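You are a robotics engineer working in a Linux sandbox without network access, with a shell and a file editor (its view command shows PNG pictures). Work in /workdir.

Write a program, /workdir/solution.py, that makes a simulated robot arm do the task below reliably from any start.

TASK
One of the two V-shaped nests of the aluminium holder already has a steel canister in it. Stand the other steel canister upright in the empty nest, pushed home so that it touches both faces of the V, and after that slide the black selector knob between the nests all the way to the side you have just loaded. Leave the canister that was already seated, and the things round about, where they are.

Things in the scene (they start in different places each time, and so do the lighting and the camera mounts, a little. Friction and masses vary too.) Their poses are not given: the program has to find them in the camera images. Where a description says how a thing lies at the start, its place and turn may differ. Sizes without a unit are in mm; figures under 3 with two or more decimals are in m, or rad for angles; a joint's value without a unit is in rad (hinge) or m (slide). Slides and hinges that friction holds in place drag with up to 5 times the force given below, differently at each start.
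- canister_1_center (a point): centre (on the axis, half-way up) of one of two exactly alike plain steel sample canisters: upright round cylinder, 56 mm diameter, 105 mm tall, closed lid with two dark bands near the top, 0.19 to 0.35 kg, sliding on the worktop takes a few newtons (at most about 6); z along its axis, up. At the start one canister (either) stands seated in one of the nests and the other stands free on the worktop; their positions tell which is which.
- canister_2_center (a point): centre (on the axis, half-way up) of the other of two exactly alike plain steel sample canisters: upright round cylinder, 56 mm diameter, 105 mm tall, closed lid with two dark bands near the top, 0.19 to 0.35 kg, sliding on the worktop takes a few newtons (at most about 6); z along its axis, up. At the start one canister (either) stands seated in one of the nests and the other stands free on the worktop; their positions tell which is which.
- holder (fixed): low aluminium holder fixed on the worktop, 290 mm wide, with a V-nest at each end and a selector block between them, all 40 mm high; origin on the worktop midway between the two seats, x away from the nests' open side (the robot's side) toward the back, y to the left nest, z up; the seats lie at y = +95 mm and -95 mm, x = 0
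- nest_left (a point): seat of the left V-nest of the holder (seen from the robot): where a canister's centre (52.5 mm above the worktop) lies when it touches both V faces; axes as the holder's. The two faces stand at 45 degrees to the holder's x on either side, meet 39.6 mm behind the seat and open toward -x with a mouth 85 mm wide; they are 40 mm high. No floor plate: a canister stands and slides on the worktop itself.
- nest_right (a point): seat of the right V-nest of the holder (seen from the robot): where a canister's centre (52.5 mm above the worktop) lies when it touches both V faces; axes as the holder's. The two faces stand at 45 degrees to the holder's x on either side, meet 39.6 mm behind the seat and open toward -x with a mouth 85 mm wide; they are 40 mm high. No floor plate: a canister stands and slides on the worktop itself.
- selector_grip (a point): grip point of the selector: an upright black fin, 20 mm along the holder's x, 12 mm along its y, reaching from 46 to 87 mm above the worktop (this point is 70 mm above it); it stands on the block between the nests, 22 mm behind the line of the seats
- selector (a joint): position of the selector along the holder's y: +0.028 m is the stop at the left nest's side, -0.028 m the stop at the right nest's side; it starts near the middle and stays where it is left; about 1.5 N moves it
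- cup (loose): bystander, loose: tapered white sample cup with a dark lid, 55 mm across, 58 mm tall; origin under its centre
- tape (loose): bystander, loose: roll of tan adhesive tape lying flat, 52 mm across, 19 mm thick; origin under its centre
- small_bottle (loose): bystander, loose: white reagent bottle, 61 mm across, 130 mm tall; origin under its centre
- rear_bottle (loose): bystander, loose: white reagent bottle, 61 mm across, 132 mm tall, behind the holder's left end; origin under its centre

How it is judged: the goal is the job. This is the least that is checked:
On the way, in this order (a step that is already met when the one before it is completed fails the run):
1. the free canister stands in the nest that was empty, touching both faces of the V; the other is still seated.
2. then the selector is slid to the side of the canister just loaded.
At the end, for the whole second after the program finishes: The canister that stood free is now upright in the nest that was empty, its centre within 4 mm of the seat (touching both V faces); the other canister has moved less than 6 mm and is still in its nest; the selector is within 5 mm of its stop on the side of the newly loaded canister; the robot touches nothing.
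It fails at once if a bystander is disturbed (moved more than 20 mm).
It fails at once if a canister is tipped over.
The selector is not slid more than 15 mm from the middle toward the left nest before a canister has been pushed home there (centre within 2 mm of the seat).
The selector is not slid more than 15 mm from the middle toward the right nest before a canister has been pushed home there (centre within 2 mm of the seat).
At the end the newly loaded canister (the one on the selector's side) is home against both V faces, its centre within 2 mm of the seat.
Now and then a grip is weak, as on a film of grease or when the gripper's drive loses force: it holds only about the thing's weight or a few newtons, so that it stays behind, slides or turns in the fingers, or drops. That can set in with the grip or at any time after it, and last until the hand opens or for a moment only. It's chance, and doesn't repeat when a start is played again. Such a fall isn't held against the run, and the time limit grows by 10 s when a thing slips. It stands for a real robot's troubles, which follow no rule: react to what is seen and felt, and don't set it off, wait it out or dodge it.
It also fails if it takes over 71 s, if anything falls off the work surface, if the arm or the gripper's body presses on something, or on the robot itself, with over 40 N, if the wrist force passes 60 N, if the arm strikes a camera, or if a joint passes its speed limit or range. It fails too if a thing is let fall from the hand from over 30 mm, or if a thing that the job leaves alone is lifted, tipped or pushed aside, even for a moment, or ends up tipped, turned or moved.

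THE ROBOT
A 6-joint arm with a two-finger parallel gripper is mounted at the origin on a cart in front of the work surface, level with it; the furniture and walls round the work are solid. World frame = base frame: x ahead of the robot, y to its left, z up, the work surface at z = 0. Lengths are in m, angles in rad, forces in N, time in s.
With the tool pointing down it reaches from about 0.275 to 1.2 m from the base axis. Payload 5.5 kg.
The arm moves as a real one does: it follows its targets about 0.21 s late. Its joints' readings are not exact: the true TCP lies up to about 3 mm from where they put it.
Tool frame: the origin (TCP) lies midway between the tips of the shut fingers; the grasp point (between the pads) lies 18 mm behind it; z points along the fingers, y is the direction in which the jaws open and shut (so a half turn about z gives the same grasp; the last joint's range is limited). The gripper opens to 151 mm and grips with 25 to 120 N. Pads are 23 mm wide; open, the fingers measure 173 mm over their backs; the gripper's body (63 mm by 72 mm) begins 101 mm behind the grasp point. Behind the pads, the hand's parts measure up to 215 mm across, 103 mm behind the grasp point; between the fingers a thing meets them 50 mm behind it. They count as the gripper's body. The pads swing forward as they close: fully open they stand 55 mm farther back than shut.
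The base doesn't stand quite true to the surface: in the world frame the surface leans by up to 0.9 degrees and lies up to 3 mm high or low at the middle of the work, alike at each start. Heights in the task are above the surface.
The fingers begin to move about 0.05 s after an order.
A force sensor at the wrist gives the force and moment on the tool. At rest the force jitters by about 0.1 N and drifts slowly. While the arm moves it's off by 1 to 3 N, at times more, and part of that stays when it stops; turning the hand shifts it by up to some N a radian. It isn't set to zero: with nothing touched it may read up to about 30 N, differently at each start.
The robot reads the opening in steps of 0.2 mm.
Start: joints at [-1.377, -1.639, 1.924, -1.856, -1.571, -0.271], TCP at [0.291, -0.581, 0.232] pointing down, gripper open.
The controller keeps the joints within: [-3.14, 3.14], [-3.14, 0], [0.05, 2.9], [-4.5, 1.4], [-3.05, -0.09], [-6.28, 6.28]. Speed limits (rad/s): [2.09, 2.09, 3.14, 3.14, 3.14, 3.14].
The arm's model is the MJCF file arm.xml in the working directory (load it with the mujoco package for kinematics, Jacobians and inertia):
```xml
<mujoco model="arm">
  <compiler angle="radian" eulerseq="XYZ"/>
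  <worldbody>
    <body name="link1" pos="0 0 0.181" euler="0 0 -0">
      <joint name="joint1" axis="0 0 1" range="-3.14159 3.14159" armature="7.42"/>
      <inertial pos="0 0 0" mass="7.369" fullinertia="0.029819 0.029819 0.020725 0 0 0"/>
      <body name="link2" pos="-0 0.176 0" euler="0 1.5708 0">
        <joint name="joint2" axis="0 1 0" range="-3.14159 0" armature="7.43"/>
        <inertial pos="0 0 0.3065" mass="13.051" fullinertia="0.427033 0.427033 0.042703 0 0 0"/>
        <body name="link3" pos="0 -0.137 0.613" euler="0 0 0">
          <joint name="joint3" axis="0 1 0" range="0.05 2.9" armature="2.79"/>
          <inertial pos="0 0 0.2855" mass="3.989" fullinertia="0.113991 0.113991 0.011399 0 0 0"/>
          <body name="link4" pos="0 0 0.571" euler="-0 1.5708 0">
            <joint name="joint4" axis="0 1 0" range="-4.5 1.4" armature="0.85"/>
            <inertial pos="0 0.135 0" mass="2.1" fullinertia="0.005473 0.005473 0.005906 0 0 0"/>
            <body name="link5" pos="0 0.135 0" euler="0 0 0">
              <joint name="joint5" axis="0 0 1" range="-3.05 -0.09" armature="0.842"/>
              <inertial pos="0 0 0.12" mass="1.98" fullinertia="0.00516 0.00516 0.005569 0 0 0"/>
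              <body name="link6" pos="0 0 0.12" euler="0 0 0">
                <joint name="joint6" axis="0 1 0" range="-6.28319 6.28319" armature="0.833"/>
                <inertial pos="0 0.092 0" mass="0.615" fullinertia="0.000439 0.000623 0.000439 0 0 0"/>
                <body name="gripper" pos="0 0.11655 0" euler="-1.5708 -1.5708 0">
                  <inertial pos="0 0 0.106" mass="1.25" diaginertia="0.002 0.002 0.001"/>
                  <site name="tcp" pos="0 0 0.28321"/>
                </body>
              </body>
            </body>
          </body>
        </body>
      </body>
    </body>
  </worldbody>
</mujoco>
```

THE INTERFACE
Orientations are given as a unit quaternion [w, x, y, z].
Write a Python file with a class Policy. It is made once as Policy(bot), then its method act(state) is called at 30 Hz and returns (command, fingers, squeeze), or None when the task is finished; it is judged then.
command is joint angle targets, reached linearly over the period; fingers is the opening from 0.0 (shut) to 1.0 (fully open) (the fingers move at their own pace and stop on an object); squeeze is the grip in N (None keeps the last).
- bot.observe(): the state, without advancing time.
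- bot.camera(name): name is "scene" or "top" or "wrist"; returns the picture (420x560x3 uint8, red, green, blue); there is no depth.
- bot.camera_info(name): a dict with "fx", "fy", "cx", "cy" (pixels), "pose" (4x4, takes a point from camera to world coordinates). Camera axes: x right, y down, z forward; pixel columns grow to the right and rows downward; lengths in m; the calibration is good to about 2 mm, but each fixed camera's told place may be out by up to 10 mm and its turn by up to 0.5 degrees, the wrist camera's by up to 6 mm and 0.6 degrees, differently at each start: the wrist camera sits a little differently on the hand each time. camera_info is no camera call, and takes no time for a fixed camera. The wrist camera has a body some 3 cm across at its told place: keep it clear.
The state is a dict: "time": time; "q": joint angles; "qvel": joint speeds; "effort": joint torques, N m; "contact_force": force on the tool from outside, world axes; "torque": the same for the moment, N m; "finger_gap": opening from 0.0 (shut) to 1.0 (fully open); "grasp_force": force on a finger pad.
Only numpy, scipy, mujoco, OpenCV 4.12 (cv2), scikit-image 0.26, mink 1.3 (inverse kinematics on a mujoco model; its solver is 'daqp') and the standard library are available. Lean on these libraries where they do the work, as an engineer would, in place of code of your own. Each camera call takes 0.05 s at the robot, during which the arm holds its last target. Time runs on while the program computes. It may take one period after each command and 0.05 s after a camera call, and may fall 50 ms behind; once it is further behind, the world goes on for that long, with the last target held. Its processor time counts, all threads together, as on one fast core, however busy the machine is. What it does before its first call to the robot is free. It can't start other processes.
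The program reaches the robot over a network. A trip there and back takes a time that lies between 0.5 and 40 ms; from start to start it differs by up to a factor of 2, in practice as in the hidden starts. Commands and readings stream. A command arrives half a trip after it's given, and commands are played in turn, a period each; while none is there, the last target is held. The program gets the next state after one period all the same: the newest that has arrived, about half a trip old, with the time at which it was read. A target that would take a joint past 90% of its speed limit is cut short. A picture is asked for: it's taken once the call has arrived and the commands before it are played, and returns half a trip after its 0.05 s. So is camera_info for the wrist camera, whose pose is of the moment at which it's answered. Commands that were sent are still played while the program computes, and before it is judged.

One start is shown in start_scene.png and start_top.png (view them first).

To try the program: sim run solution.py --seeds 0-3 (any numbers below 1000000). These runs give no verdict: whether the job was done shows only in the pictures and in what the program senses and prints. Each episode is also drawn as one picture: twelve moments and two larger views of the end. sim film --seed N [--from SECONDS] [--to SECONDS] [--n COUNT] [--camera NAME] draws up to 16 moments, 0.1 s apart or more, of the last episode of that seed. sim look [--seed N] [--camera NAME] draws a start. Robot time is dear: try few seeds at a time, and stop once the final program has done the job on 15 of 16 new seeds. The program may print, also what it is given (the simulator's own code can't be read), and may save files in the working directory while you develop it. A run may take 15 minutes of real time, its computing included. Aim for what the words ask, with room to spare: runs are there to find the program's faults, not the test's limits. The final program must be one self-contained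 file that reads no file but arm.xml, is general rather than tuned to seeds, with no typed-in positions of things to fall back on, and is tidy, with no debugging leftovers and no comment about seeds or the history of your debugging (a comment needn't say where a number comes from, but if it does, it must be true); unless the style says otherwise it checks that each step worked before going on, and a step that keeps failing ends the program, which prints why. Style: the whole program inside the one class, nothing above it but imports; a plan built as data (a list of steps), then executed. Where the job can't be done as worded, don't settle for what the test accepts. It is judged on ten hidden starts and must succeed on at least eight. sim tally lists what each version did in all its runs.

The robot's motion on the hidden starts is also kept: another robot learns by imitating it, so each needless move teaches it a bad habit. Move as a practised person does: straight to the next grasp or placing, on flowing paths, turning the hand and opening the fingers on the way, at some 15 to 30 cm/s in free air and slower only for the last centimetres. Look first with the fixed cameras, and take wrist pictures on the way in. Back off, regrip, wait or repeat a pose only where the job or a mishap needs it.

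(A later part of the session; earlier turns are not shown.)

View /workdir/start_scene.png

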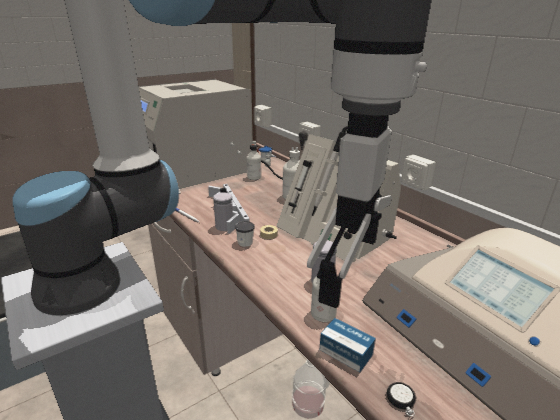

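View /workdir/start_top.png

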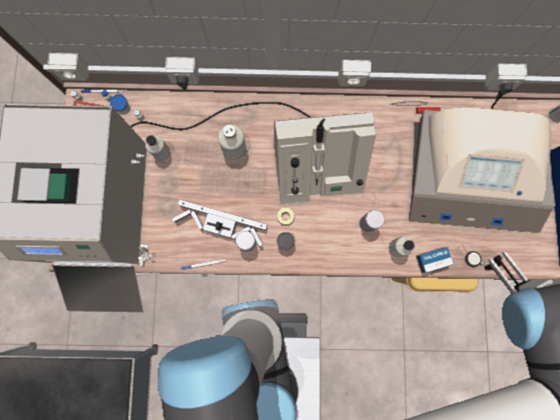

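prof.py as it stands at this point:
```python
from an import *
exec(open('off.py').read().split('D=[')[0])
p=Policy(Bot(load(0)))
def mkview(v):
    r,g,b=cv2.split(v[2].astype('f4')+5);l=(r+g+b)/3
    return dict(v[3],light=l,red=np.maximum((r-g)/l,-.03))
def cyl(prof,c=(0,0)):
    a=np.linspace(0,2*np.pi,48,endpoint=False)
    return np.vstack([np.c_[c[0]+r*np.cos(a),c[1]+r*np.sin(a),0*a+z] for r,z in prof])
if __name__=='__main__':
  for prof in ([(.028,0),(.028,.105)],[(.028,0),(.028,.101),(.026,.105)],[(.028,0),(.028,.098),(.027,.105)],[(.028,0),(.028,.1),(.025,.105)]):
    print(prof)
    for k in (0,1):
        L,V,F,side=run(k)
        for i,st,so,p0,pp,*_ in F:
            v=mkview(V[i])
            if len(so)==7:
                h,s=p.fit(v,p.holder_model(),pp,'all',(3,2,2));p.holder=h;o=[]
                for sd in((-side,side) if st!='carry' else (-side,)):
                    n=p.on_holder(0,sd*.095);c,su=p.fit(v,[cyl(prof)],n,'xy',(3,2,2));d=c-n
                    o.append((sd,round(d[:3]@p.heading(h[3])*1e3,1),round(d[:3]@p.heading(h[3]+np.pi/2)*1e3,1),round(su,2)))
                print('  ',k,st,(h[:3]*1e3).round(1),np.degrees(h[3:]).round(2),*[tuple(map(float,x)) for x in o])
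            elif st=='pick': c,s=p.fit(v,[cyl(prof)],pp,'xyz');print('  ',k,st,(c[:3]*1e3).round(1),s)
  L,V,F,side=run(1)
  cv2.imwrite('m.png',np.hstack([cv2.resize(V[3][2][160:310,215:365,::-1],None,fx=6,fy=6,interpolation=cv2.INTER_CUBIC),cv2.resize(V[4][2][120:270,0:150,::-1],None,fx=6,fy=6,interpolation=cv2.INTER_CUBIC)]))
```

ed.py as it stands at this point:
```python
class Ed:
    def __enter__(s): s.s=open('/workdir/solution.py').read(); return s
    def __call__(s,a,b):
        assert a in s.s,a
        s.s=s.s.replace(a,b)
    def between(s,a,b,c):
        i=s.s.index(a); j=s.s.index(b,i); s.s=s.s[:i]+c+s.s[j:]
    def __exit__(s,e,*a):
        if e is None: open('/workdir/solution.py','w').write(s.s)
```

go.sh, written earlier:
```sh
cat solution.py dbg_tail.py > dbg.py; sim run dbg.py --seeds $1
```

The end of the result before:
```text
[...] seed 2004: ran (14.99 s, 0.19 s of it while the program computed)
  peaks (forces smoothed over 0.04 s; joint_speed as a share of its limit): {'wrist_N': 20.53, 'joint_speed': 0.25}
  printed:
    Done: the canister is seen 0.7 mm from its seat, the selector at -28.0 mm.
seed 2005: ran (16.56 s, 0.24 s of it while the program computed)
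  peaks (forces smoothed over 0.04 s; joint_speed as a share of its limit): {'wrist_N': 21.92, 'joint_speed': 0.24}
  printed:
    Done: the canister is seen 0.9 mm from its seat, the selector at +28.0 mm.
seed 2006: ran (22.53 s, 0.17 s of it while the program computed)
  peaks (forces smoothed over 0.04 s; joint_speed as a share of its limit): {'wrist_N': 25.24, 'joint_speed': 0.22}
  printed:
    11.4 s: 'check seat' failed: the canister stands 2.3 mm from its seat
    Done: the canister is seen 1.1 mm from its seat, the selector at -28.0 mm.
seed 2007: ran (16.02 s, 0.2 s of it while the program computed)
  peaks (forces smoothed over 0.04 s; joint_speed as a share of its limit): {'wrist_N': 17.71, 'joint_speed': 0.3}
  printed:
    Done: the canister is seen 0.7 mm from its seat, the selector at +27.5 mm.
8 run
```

```bash
cd /workdir; sh go.sh 2002-2003 | grep -v drawn;  sh go.sh 2006 | grep -v drawn; python - <<'E'
from prof import *
for k in range(19,27):
    L,V,F,side=run(k)
    for i,st,so,p0,pp,*_ in F:
        v=mkview(V[i])
        if len(so)==7 and st in('check seat','slide selector'):
          for solids in (p.holder_model()+[p.canister_model((0,-side*.095))],p.holder_model()):
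            h,s=p.fit(v,solids,pp,'all',(3,2,2));p.holder=h;o=[]
            for sd in(-side,side):
                n=p.on_holder(0,sd*.095);c,su=p.fit(v,[p.canister_solid],n,'xy');d=c-n
                o.append((sd,round(d[:3]@p.heading(h[3])*1e3,1),round(d[:3]@p.heading(h[3]+np.pi/2)*1e3,1)))
            print(k,st[:5],*[tuple(map(float,x)) for x in o],end='  |  ')
          print()
for k in (24,25,26):
    L=run(k)[0];t=[l[0]['time'] for l in L if l[2]=='check seat'][0];print(k);trace(k,t-1.3,t+.25,3)
sheet([pics(k)[-2] for k in(24,25,26)])
E
```

```text
seed 2002: ran (15.34 s, 0.23 s of it while the program computed)
  peaks (forces smoothed over 0.04 s; joint_speed as a share of its limit): {'wrist_N': 22.2, 'joint_speed': 0.24}
  printed:
    Done: the canister is seen 1.1 mm from its seat, the selector at -28.0 mm.
    survey@0.0 pick@0.4 carry@3.8 seat@7.2 check seat@9.3 slide selector@10.9 side -1 fin -0.028 miss [-1.4  -0.39]
    log 25
seed 2003: ran (15.31 s, 0.19 s of it while the program computed)
  peaks (forces smoothed over 0.04 s; joint_speed as a share of its limit): {'wrist_N': 16.12, 'joint_speed': 0.27}
  printed:
    Done: the canister is seen 1.5 mm from its seat, the selector at -27.5 mm.
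    survey@0.0 pick@0.4 carry@4.2 seat@7.4 check seat@9.5 slide selector@11.1 side -1 fin -0.0275 miss [-1.16 -1.24]
    log 24
2 run
seed 2006: ran (15.44 s, 0.23 s of it while the program computed)
  peaks (forces smoothed over 0.04 s; joint_speed as a share of its limit): {'wrist_N': 20.59, 'joint_speed': 0.22}
  printed:
    Done: the canister is seen 1.1 mm from its seat, the selector at -28.0 mm.
    survey@0.0 pick@0.5 carry@4.3 seat@6.9 check seat@9.3 slide selector@10.9 side -1 fin -0.028 miss [-1.06  0.64]
    log 26
1 run
19 check (-1.0, -0.6, -0.1) (1.0, -0.4, 0.3)  |  19 check (-1.0, -1.3, -0.2) (1.0, -0.6, 0.6)  |  
19 slide (-1.0, -0.4, -0.3) (1.0, -0.9, 0.0)  |  19 slide (-1.0, -1.3, -0.5) (1.0, -1.2, 0.5)  |  
20 check (-1.0, -0.6, -0.2) (1.0, -0.5, 0.1)  |  20 check (-1.0, -1.3, -0.2) (1.0, -0.6, 0.4)  |  
20 slide (-1.0, -0.5, -0.2) (1.0, -0.9, -0.0)  |  20 slide (-1.0, -1.3, -0.4) (1.0, -1.1, 0.3)  |  
21 check (-1.0, -0.5, 0.0) (1.0, -0.3, -0.5)  |  21 check (-1.0, -0.9, 0.2) (1.0, -0.3, -0.3)  |  
21 slide (-1.0, -0.4, -0.1) (1.0, -0.7, -0.3)  |  21 slide (-1.0, -1.1, -0.3) (1.0, -0.8, 0.0)  |  
22 check (1.0, -1.0, 0.4) (-1.0, -1.1, -0.5)  |  22 check (1.0, -1.5, 0.4) (-1.0, -1.3, -0.8)  |  
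22 slide (1.0, -1.1, 0.4) (-1.0, -1.3, -0.2)  |  22 slide (1.0, -1.7, 0.5) (-1.0, -1.5, -0.6)  |  
23 check (-1.0, -1.0, -0.2) (1.0, -0.7, 0.0)  |  23 check (-1.0, -1.2, -0.1) (1.0, -0.8, 0.2)  |  
23 check (-1.0, -1.1, -0.2) (1.0, -1.1, 0.0)  |  23 check (-1.0, -1.2, -0.1) (1.0, -1.1, 0.1)  |  
23 slide (-1.0, -0.8, -0.3) (1.0, -0.9, -0.4)  |  23 slide (-1.0, -1.4, -0.4) (1.0, -1.0, -0.1)  |  
24 check (1.0, -0.7, 0.2) (-1.0, -1.5, -0.4)  |  24 check (1.0, -1.6, 0.3) (-1.0, -1.8, -0.8)  |  
24 slide (1.0, -0.5, 0.3) (-1.0, -1.6, -0.3)  |  24 slide (1.0, -1.4, 0.3) (-1.0, -1.8, -0.8)  |  
25 check (1.0, -0.6, 0.1) (-1.0, -1.0, -0.5)  |  25 check (1.0, -1.2, 0.2) (-1.0, -1.3, -0.8)  |  
25 slide (1.0, -0.4, 0.2) (-1.0, -1.1, -0.2)  |  25 slide (1.0, -1.2, 0.4) (-1.0, -1.4, -0.6)  |  
26 check (1.0, -0.6, 0.1) (-1.0, -1.1, 0.1)  |  26 check (1.0, -1.5, 0.0) (-1.0, -1.3, -0.4)  |  
26 slide (1.0, -0.5, 0.2) (-1.0, -0.9, -0.1)  |  26 slide (1.0, -1.4, 0.3) (-1.0, -1.1, -0.5)  |  
24
8.21 seat [549.   77.3  55.5] [ 0.2 -0.  -2.5] [-0.4  0.9  0. ] gap 54.9 g 42
8.31 seat [549.1  77.3  54.3] [ 0.2 -0.  -2.1] [-0.5  0.9  0.1] gap 54.9 g 42
8.41 seat [549.1  77.3  53.4] [ 0.2 -0.  -2. ] [-0.5  0.5  0.7] gap 54.9 g 42
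8.51 seat [549.1  77.3  52.6] [ 0.1 -0.   0.4] [-2.7  0.4  8.2] gap 54.9 g 43
8.61 seat [549.8  77.2  52.4] [1.3 1.7 0.5] [-3.7  0.7 14.5] gap 54.9 g 43
8.71 seat [549.9  77.4  52.6] [3.6 2.4 0.3] [-1.  -0.4  4.5] gap 54.9 g 42
8.81 seat [550.7  78.3  52.7] [4.6 1.9 0.2] [-0.9  0.4  2.1] gap 54.9 g 42
8.91 seat [552.4  79.2  52.8] [4.  1.2 0.2] [-0.7  0.5  0.9] gap 54.9 g 42
9.01 seat [554.1  79.8  52.8] [2.9 0.7 0.2] [-0.8  0.7  0.9] gap 54.9 g 42
9.11 seat [555.4  80.2  52.8] [2.  0.5 0.1] [-0.5  0.6  0.3] gap 54.9 g 42
9.21 seat [556.2  80.4  52.8] [1.6 0.5 0.1] [-0.8  0.5  0.5] gap 54.9 g 42
9.31 seat [556.9  80.6  52.8] [1.4 0.5 0.1] [-0.6  0.3  0.7] gap 54.9 g 42
9.41 seat [557.3  80.7  52.9] [1.2 0.5 0.1] [-3.5 -2.3  4. ] gap 54.9 g 42
9.51 check  [557.6  80.7  52.9] [1.  0.5 0.1] [-7.8 -3.6  9.1] gap 54.9 g 43
9.61 check  [557.9  80.9  52.8] [0.7 0.3 0.1] [-0.1  0.7  2.3] gap 58.7 g 0
9.71 check  [558.5  81.1  53. ] [0.1 0.1 1.5] [-0.5  0.5  2.1] gap 69.9 g 0
25
8.03 seat [477.6  90.4  54.3] [ 0.2 -0.  -2.3] [ 0.4 -0.3  1.7] gap 54.9 g 42
8.13 seat [477.7  90.4  53.2] [ 0.2 -0.   0.3] [-0.6 -0.2  4.8] gap 54.9 g 42
8.23 seat [478.4  90.3  53. ] [ 2.  -1.   0.5] [-2.2 -0.1 15.2] gap 54.9 g 43
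8.33 seat [478.6  90.2  53.1] [ 4.3 -1.6  0.4] [-1.   0.6  6.4] gap 54.9 g 42
8.43 seat [479.7  89.7  53.2] [ 4.8 -1.5  0.3] [-0.4 -0.1  3. ] gap 54.9 g 42
8.53 seat [481.5  89.1  53.3] [ 3.9 -1.1  0.2] [-0.3 -0.2  1.5] gap 54.9 g 42
8.63 seat [483.2  88.6  53.3] [ 2.7 -0.7  0.2] [-0.1 -0.2  1.9] gap 54.9 g 42
8.73 seat [484.5  88.2  53.4] [ 2.  -0.5  0.1] [-0.2 -0.1  1.7] gap 54.9 g 42
8.83 seat [485.3  88.   53.4] [ 1.6 -0.5  0.1] [-0.3 -0.3  2. ] gap 54.9 g 42
8.93 seat [485.9  87.8  53.4] [ 1.4 -0.4  0.1] [-0.6 -0.2  2.2] gap 54.9 g 42
9.03 seat [486.3  87.6  53.4] [ 1.3 -0.4  0.1] [-5.9 -0.7  8.9] gap 54.9 g 43
9.13 seat [486.5  87.5  53.4] [ 0.9 -0.4  0.1] [-11.6   0.4  15.5] gap 54.9 g 43
9.23 seat [486.6  87.4  53.4] [ 0.5 -0.4  0.1] [-15.1   1.7  19.6] gap 54.9 g 43
9.33 check  [486.6  87.4  53.4] [ 0.4 -0.4  0.1] [-14.5   2.9  19.6] gap 54.9 g 43
9.43 check  [487.   87.1  53.4] [-0.  -0.2  0.2] [-0.2 -0.3  3.6] gap 63.8 g 0
9.53 check  [487.1  87.   53.5] [-0.1 -0.   3.4] [-0.1 -0.2  3.6] gap 70.1 g 0
26
8.03 seat [468.2 117.   50.9] [ 5.2 -0.9  0.4] [-0.3  0.6  4.1] gap 54.9 g 43
8.13 seat [469.9 116.6  51. ] [ 4.6 -0.8  0.3] [0.5 0.2 1.9] gap 54.9 g 42
8.23 seat [471.7 116.3  51.1] [ 3.4 -0.7  0.3] [0.4 0.3 1. ] gap 54.9 g 42
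8.33 seat [473.2 116.   51.1] [ 2.4 -0.5  0.2] [0.6 0.1 1.3] gap 54.9 g 42
8.43 seat [474.1 115.8  51.1] [ 1.9 -0.4  0.2] [-2.6 -0.7  5. ] gap 54.9 g 43
8.53 seat [474.6 115.5  51.1] [ 1.4 -0.3  0.2] [-9.5 -2.2 13.8] gap 54.9 g 43
8.63 seat [474.9 115.3  51.2] [ 0.9 -0.3  0.2] [-13.7  -3.1  18.3] gap 54.9 g 44
8.73 seat [475.1 115.1  51.2] [ 0.5 -0.3  0.2] [-13.8  -3.1  18.6] gap 54.9 g 44
8.83 seat [475.1 114.9  51.2] [ 0.2 -0.4  0.2] [-11.3  -2.6  14.9] gap 54.9 g 43
8.93 seat [475.1 114.8  51.2] [ 0.1 -0.5  0.2] [-7.3 -1.7 10.4] gap 54.9 g 43
9.03 seat [475.  114.6  51.1] [ 0.5 -0.5  0.2] [-3.2 -0.8  5.5] gap 54.9 g 43
9.13 seat [475.  114.4  51.1] [ 1.  -0.4  0.2] [-0.9 -0.2  2.5] gap 54.9 g 42
9.23 seat [475.1 114.3  51.1] [ 1.2 -0.3  0.2] [-3.4  1.4  6.1] gap 54.9 g 43
9.33 check  [475.3 114.3  51.1] [ 1.2 -0.3  0.2] [-8.3  2.  12. ] gap 54.9 g 43
9.43 check  [475.4 114.2  51.1] [ 1.  -0.2  0.3] [-0.1  0.3  2.6] gap 57.4 g 0
9.53 check  [476.3 114.   51.3] [ 0.2 -0.   1.5] [0.3 0.3 4. ] gap 69.9 g 0
```

```bash
cd /workdir; python - <<'E'
from ed import Ed
with Ed() as r:
    r('''        self.miss = np.linalg.norm((seen - self.nest())[:2])
''','''        # The other canister is home, so whatever it seems to stand short by is the camera's bias.
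        other, _ = self.fit(view, [self.canister_solid], self.other_nest(), "xy")
        ahead = self.heading(self.holder[3])
        bias = np.clip(ahead @ (other - self.other_nest())[:3], -0.0008, 0) * ahead
        self.miss = np.linalg.norm((seen - self.nest())[:3] - bias)
''')
    r("0.0016, 0.0012, 0.006","0.0014, 0.0009, 0.006")
E
sim run solution.py --seeds 3000-3007 | tee a.log | grep -v drawn
```

```text
seed 3000: ran (14.52 s, 0.24 s of it while the program computed)
  peaks (forces smoothed over 0.04 s; joint_speed as a share of its limit): {'wrist_N': 17.89, 'joint_speed': 0.24}
  printed:
    Done: the canister is seen 0.1 mm from its seat, the selector at -27.5 mm.
seed 3001: ran (16.01 s, 0.23 s of it while the program computed)
  peaks (forces smoothed over 0.04 s; joint_speed as a share of its limit): {'wrist_N': 15.17, 'joint_speed': 0.22}
  printed:
    Done: the canister is seen 0.2 mm from its seat, the selector at +27.5 mm.
seed 3002: ran (18.48 s, 0.24 s of it while the program computed)
  peaks (forces smoothed over 0.04 s; joint_speed as a share of its limit): {'wrist_N': 17.68, 'joint_speed': 0.37}
  printed:
    4.1 s: 'carry' failed: the grip has gone slack
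    Done: the canister is seen 0.3 mm from its seat, the selector at +27.5 mm.
seed 3003: ran (14.93 s, 0.23 s of it while the program computed)
  peaks (forces smoothed over 0.04 s; joint_speed as a share of its limit): {'wrist_N': 16.42, 'joint_speed': 0.22}
  printed:
    Done: the canister is seen 0.2 mm from its seat, the selector at -27.5 mm.
seed 3004: ran (15.86 s, 0.23 s of it while the program computed)
  peaks (forces smoothed over 0.04 s; joint_speed as a share of its limit): {'wrist_N': 19.86, 'joint_speed': 0.3}
  printed:
    Done: the canister is seen 0.2 mm from its seat, the selector at +28.0 mm.
seed 3005: ran (16.32 s, 0.32 s of it while the program computed)
  peaks (forces smoothed over 0.04 s; joint_speed as a share of its limit): {'wrist_N': 22.54, 'joint_speed': 0.42}
  printed:
    Done: the canister is seen 0.4 mm from its seat, the selector at -28.0 mm.
seed 3006: ran (14.73 s, 0.22 s of it while the program computed)
  peaks (forces smoothed over 0.04 s; joint_speed as a share of its limit): {'wrist_N': 20.49, 'joint_speed': 0.25}
  printed:
    Done: the canister is seen 0.1 mm from its seat, the selector at -28.0 mm.
seed 3007: ran (14.69 s, 0.24 s of it while the program computed)
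  peaks (forces smoothed over 0.04 s; joint_speed as a share of its limit): {'wrist_N': 18.29, 'joint_speed': 0.29}
  printed:
    Done: the canister is seen 0.4 mm from its seat, the selector at -27.5 mm.
8 run
```

```bash
cd /workdir; sim run solution.py --seeds 3008-3015 | tee -a a.log | grep -v drawn; for s in $(seq 3000 3015); do cp $(sim look --seed $s --camera top | awk '{print $2}') looks/f$s.png; done; python - <<'E'
import cv2,numpy as np,re
R=[]
for s,f in re.findall(r'seed (\d+) drawn, picture: (\S+)',open('a.log').read()):
    im=cv2.imread(f); w=im[675:,:600]; t=cv2.resize(im[675:,600:],(560,420)); t0=cv2.imread(f'looks/f{s}.png')
    c=np.hstack([cv2.resize(w[100:350,120:480],(316,220)),np.vstack([cv2.resize(x[120:290,120:470],(300,110)) for x in (t0,t)])])
    cv2.putText(c,s,(3,15),0,.5,(0,255,255));R.append(c)
R+=[R[0]*0]*2
cv2.imwrite('m.png',np.vstack([np.hstack(R[i:i+3]) for i in range(0,18,3)]))
E
sim tally solution.py | tail -30
```

View /workdir/m.png

```text
seed 3008: ran (16.86 s, 0.22 s of it while the program computed)
  peaks (forces smoothed over 0.04 s; joint_speed as a share of its limit): {'wrist_N': 19.29, 'joint_speed': 0.23}
  printed:
    Done: the canister is seen 0.2 mm from its seat, the selector at +27.5 mm.
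seed 3009: ran (15.45 s, 0.23 s of it while the program computed)
  peaks (forces smoothed over 0.04 s; joint_speed as a share of its limit): {'wrist_N': 14.94, 'joint_speed': 0.27}
  printed:
    Done: the canister is seen 0.1 mm from its seat, the selector at -28.0 mm.
seed 3010: ran (16.34 s, 0.26 s of it while the program computed)
  peaks (forces smoothed over 0.04 s; joint_speed as a share of its limit): {'wrist_N': 17.98, 'joint_speed': 0.31}
  printed:
    Done: the canister is seen 0.4 mm from its seat, the selector at +27.5 mm.
seed 3011: ran (15.53 s, 0.23 s of it while the program computed)
  peaks (forces smoothed over 0.04 s; joint_speed as a share of its limit): {'wrist_N': 18.4, 'joint_speed': 0.29}
  printed:
    Done: the canister is seen 0.3 mm from its seat, the selector at +27.5 mm.
seed 3012: ran (14.77 s, 0.24 s of it while the program computed)
  peaks (forces smoothed over 0.04 s; joint_speed as a share of its limit): {'wrist_N': 18.94, 'joint_speed': 0.26}
  printed:
    Done: the canister is seen 0.3 mm from its seat, the selector at -27.5 mm.
seed 3013: ran (16.08 s, 0.23 s of it while the program computed)
  peaks (forces smoothed over 0.04 s; joint_speed as a share of its limit): {'wrist_N': 22.4, 'joint_speed': 0.29}
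  printed:
    Done: the canister is seen 0.5 mm from its seat, the selector at +28.0 mm.
seed 3014: ran (15.26 s, 0.24 s of it while the program computed)
  peaks (forces smoothed over 0.04 s; joint_speed as a share of its limit): {'wrist_N': 18.2, 'joint_speed': 0.23}
  printed:
    Done: the canister is seen 0.2 mm from its seat, the selector at -27.5 mm.
seed 3015: ran (15.77 s, 0.23 s of it while the program computed)
  peaks (forces smoothed over 0.04 s; joint_speed as a share of its limit): {'wrist_N': 22.09, 'joint_speed': 0.3}
  printed:
    Done: the canister is seen 0.5 mm from its seat, the selector at +27.5 mm.
8 run
versions 1-9: 22 runs
version 10, inj.py: 1 runs, on seeds 11; peak wrist force 14 N, highest fall 0 mm, largest shift of a thing to be left alone 0 mm
version 11, inj.py: 1 runs, on seeds 4; peak wrist force 14 N, highest fall 41 mm, largest shift of a thing to be left alone 0 mm
version 12, inj.py: 1 runs, on seeds 4; peak wrist force 14 N, highest fall 0 mm, largest shift of a thing to be left alone 0 mm
version 13, inj.py: 1 runs, on seeds 9; peak wrist force 20 N, highest fall 0 mm, largest shift of a thing to be left alone 0 mm
version 14, inj.py: 1 runs, on seeds 12; peak wrist force 17 N, highest fall 0 mm, largest shift of a thing to be left alone 0 mm
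version 15, inj.py: 1 runs, on seeds 13; peak wrist force 18 N, highest fall 1 mm, largest shift of a thing to be left alone 0 mm
version 16, dbg.py: 5 runs, on seeds 111,126,134,146,155; peak wrist force 63 N, highest fall 0 mm, largest shift of a thing to be left alone 2 mm
version 17, inj.py: 1 runs, on seeds 148; peak wrist force 19 N, highest fall 0 mm, largest shift of a thing to be left alone 0 mm
version 18, solution.py: 5 runs, on seeds 155,1000-1003; peak wrist force 21 N, highest fall 0 mm, largest shift of a thing to be left alone 0 mm
version 19, solution.py: 8 runs, on seeds 2000-2007; peak wrist force 25 N, highest fall 0 mm, largest shift of a thing to be left alone 0 mm
version 20, dbg.py: 3 runs, on seeds 2002-2003,2006; peak wrist force 22 N, highest fall 0 mm, largest shift of a thing to be left alone 0 mm
version 21, solution.py as it stands: 16 runs, on seeds 3000-3015; peak wrist force 22 N, highest fall 0 mm, largest shift of a thing to be left alone 0 mm
```

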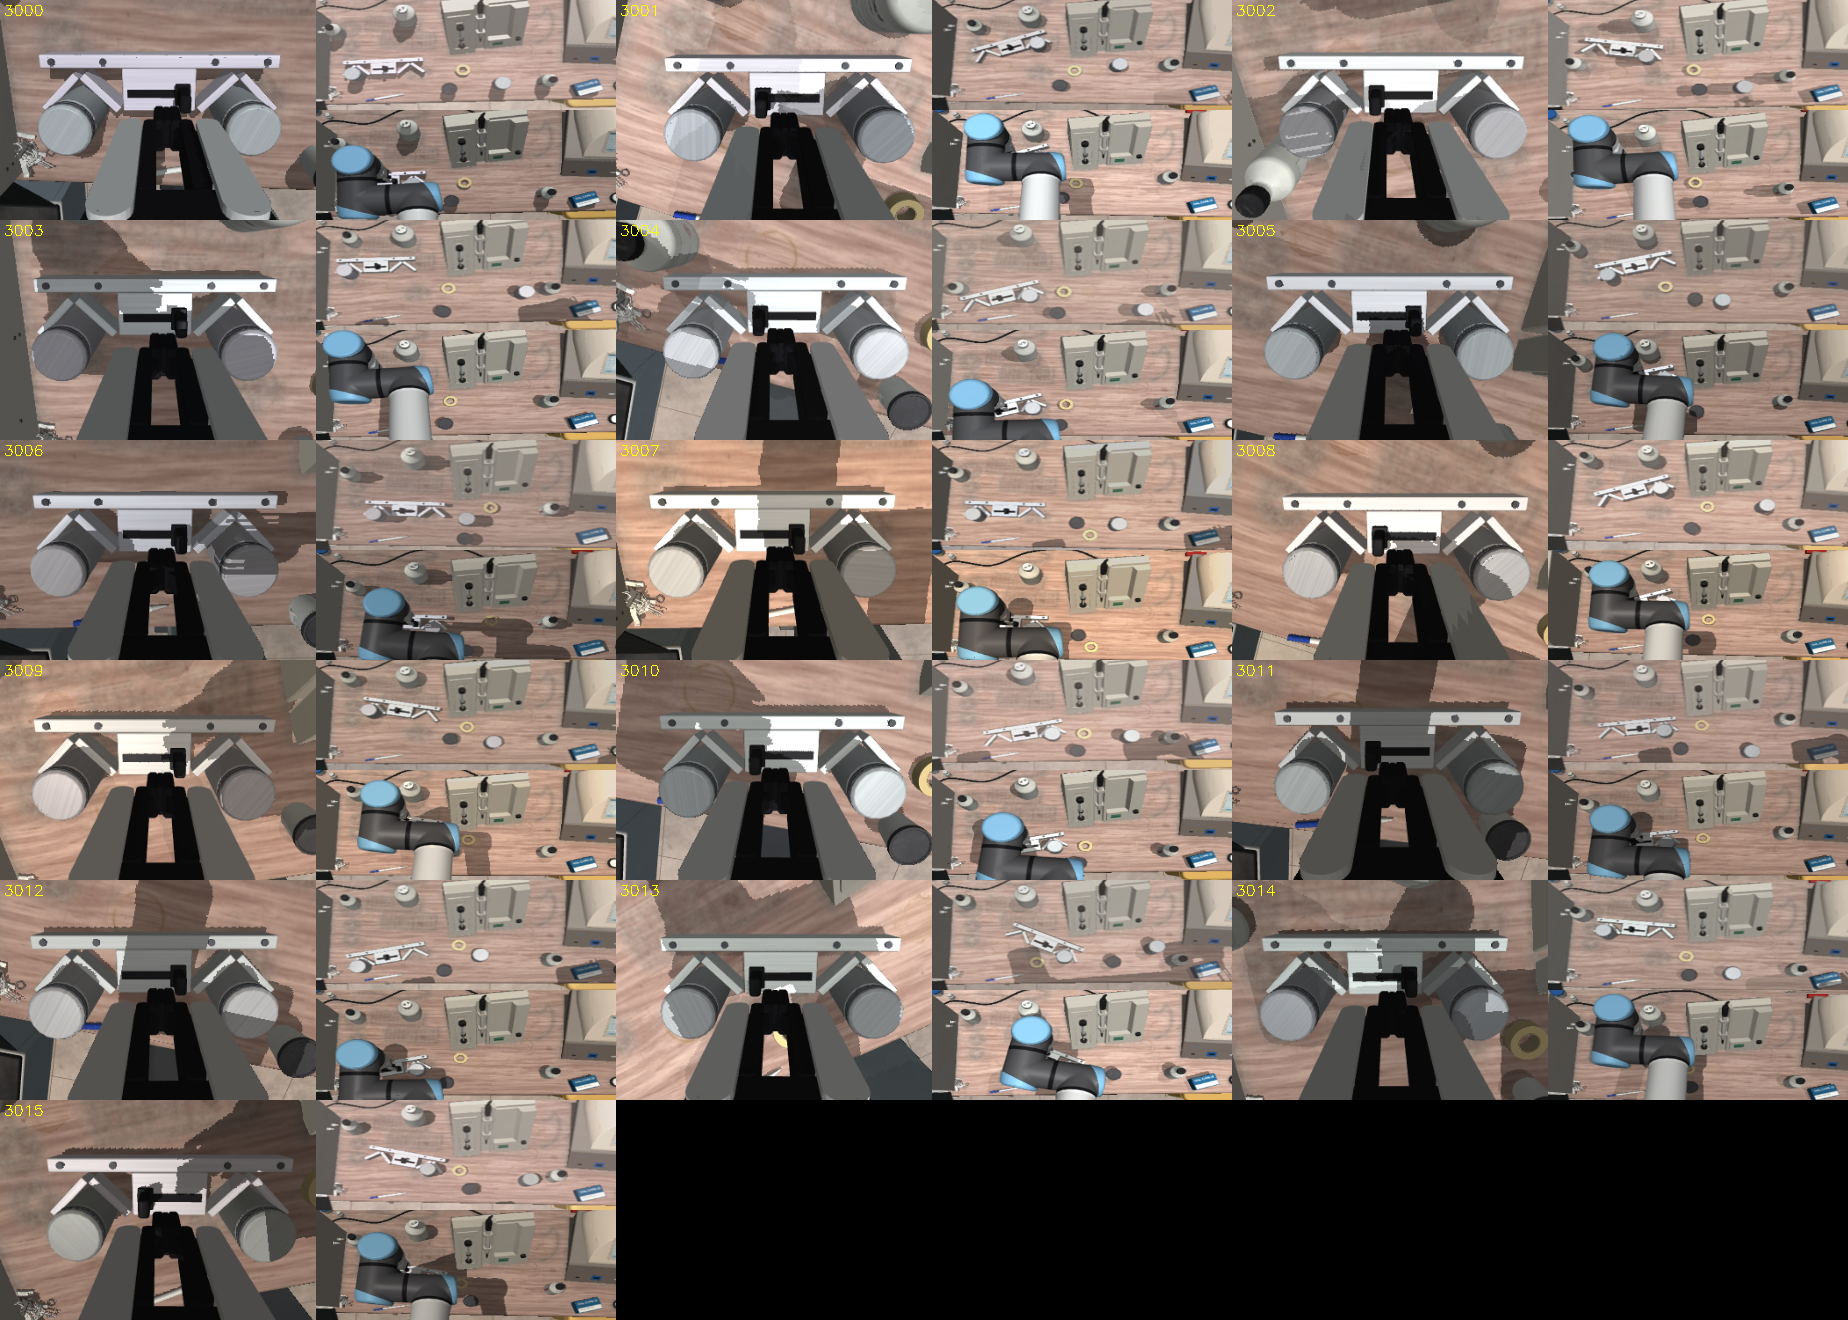

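```bash
cd /workdir; grep -n -i -e seed -e debug -e 'open(' -e 'print(' solution.py; mkdir -p dev; mv grab.py explore.py u.py reg.py dims.py off.py ed.py dbg*.py inj* an.py prof.py go.sh a.log m*.png data looks runs dev/; rm -rf __pycache__; ls
```

```text
104:                print(f"{self.state['time']:.1f} s: '{name}' failed: {fault}")
109:                    print(f"Stopping, no recovery from '{name}': {worse}")
112:                    print(f"Stopping: '{name}' failed {self.TRIES} times.")
115:        print(f"Done: the canister is seen {1000 * self.miss:.1f} mm from its seat, "
265:                print(f"While putting it down, {fault}")
arm.xml
dev
pics
solution.py
start_scene.png
start_top.png
```

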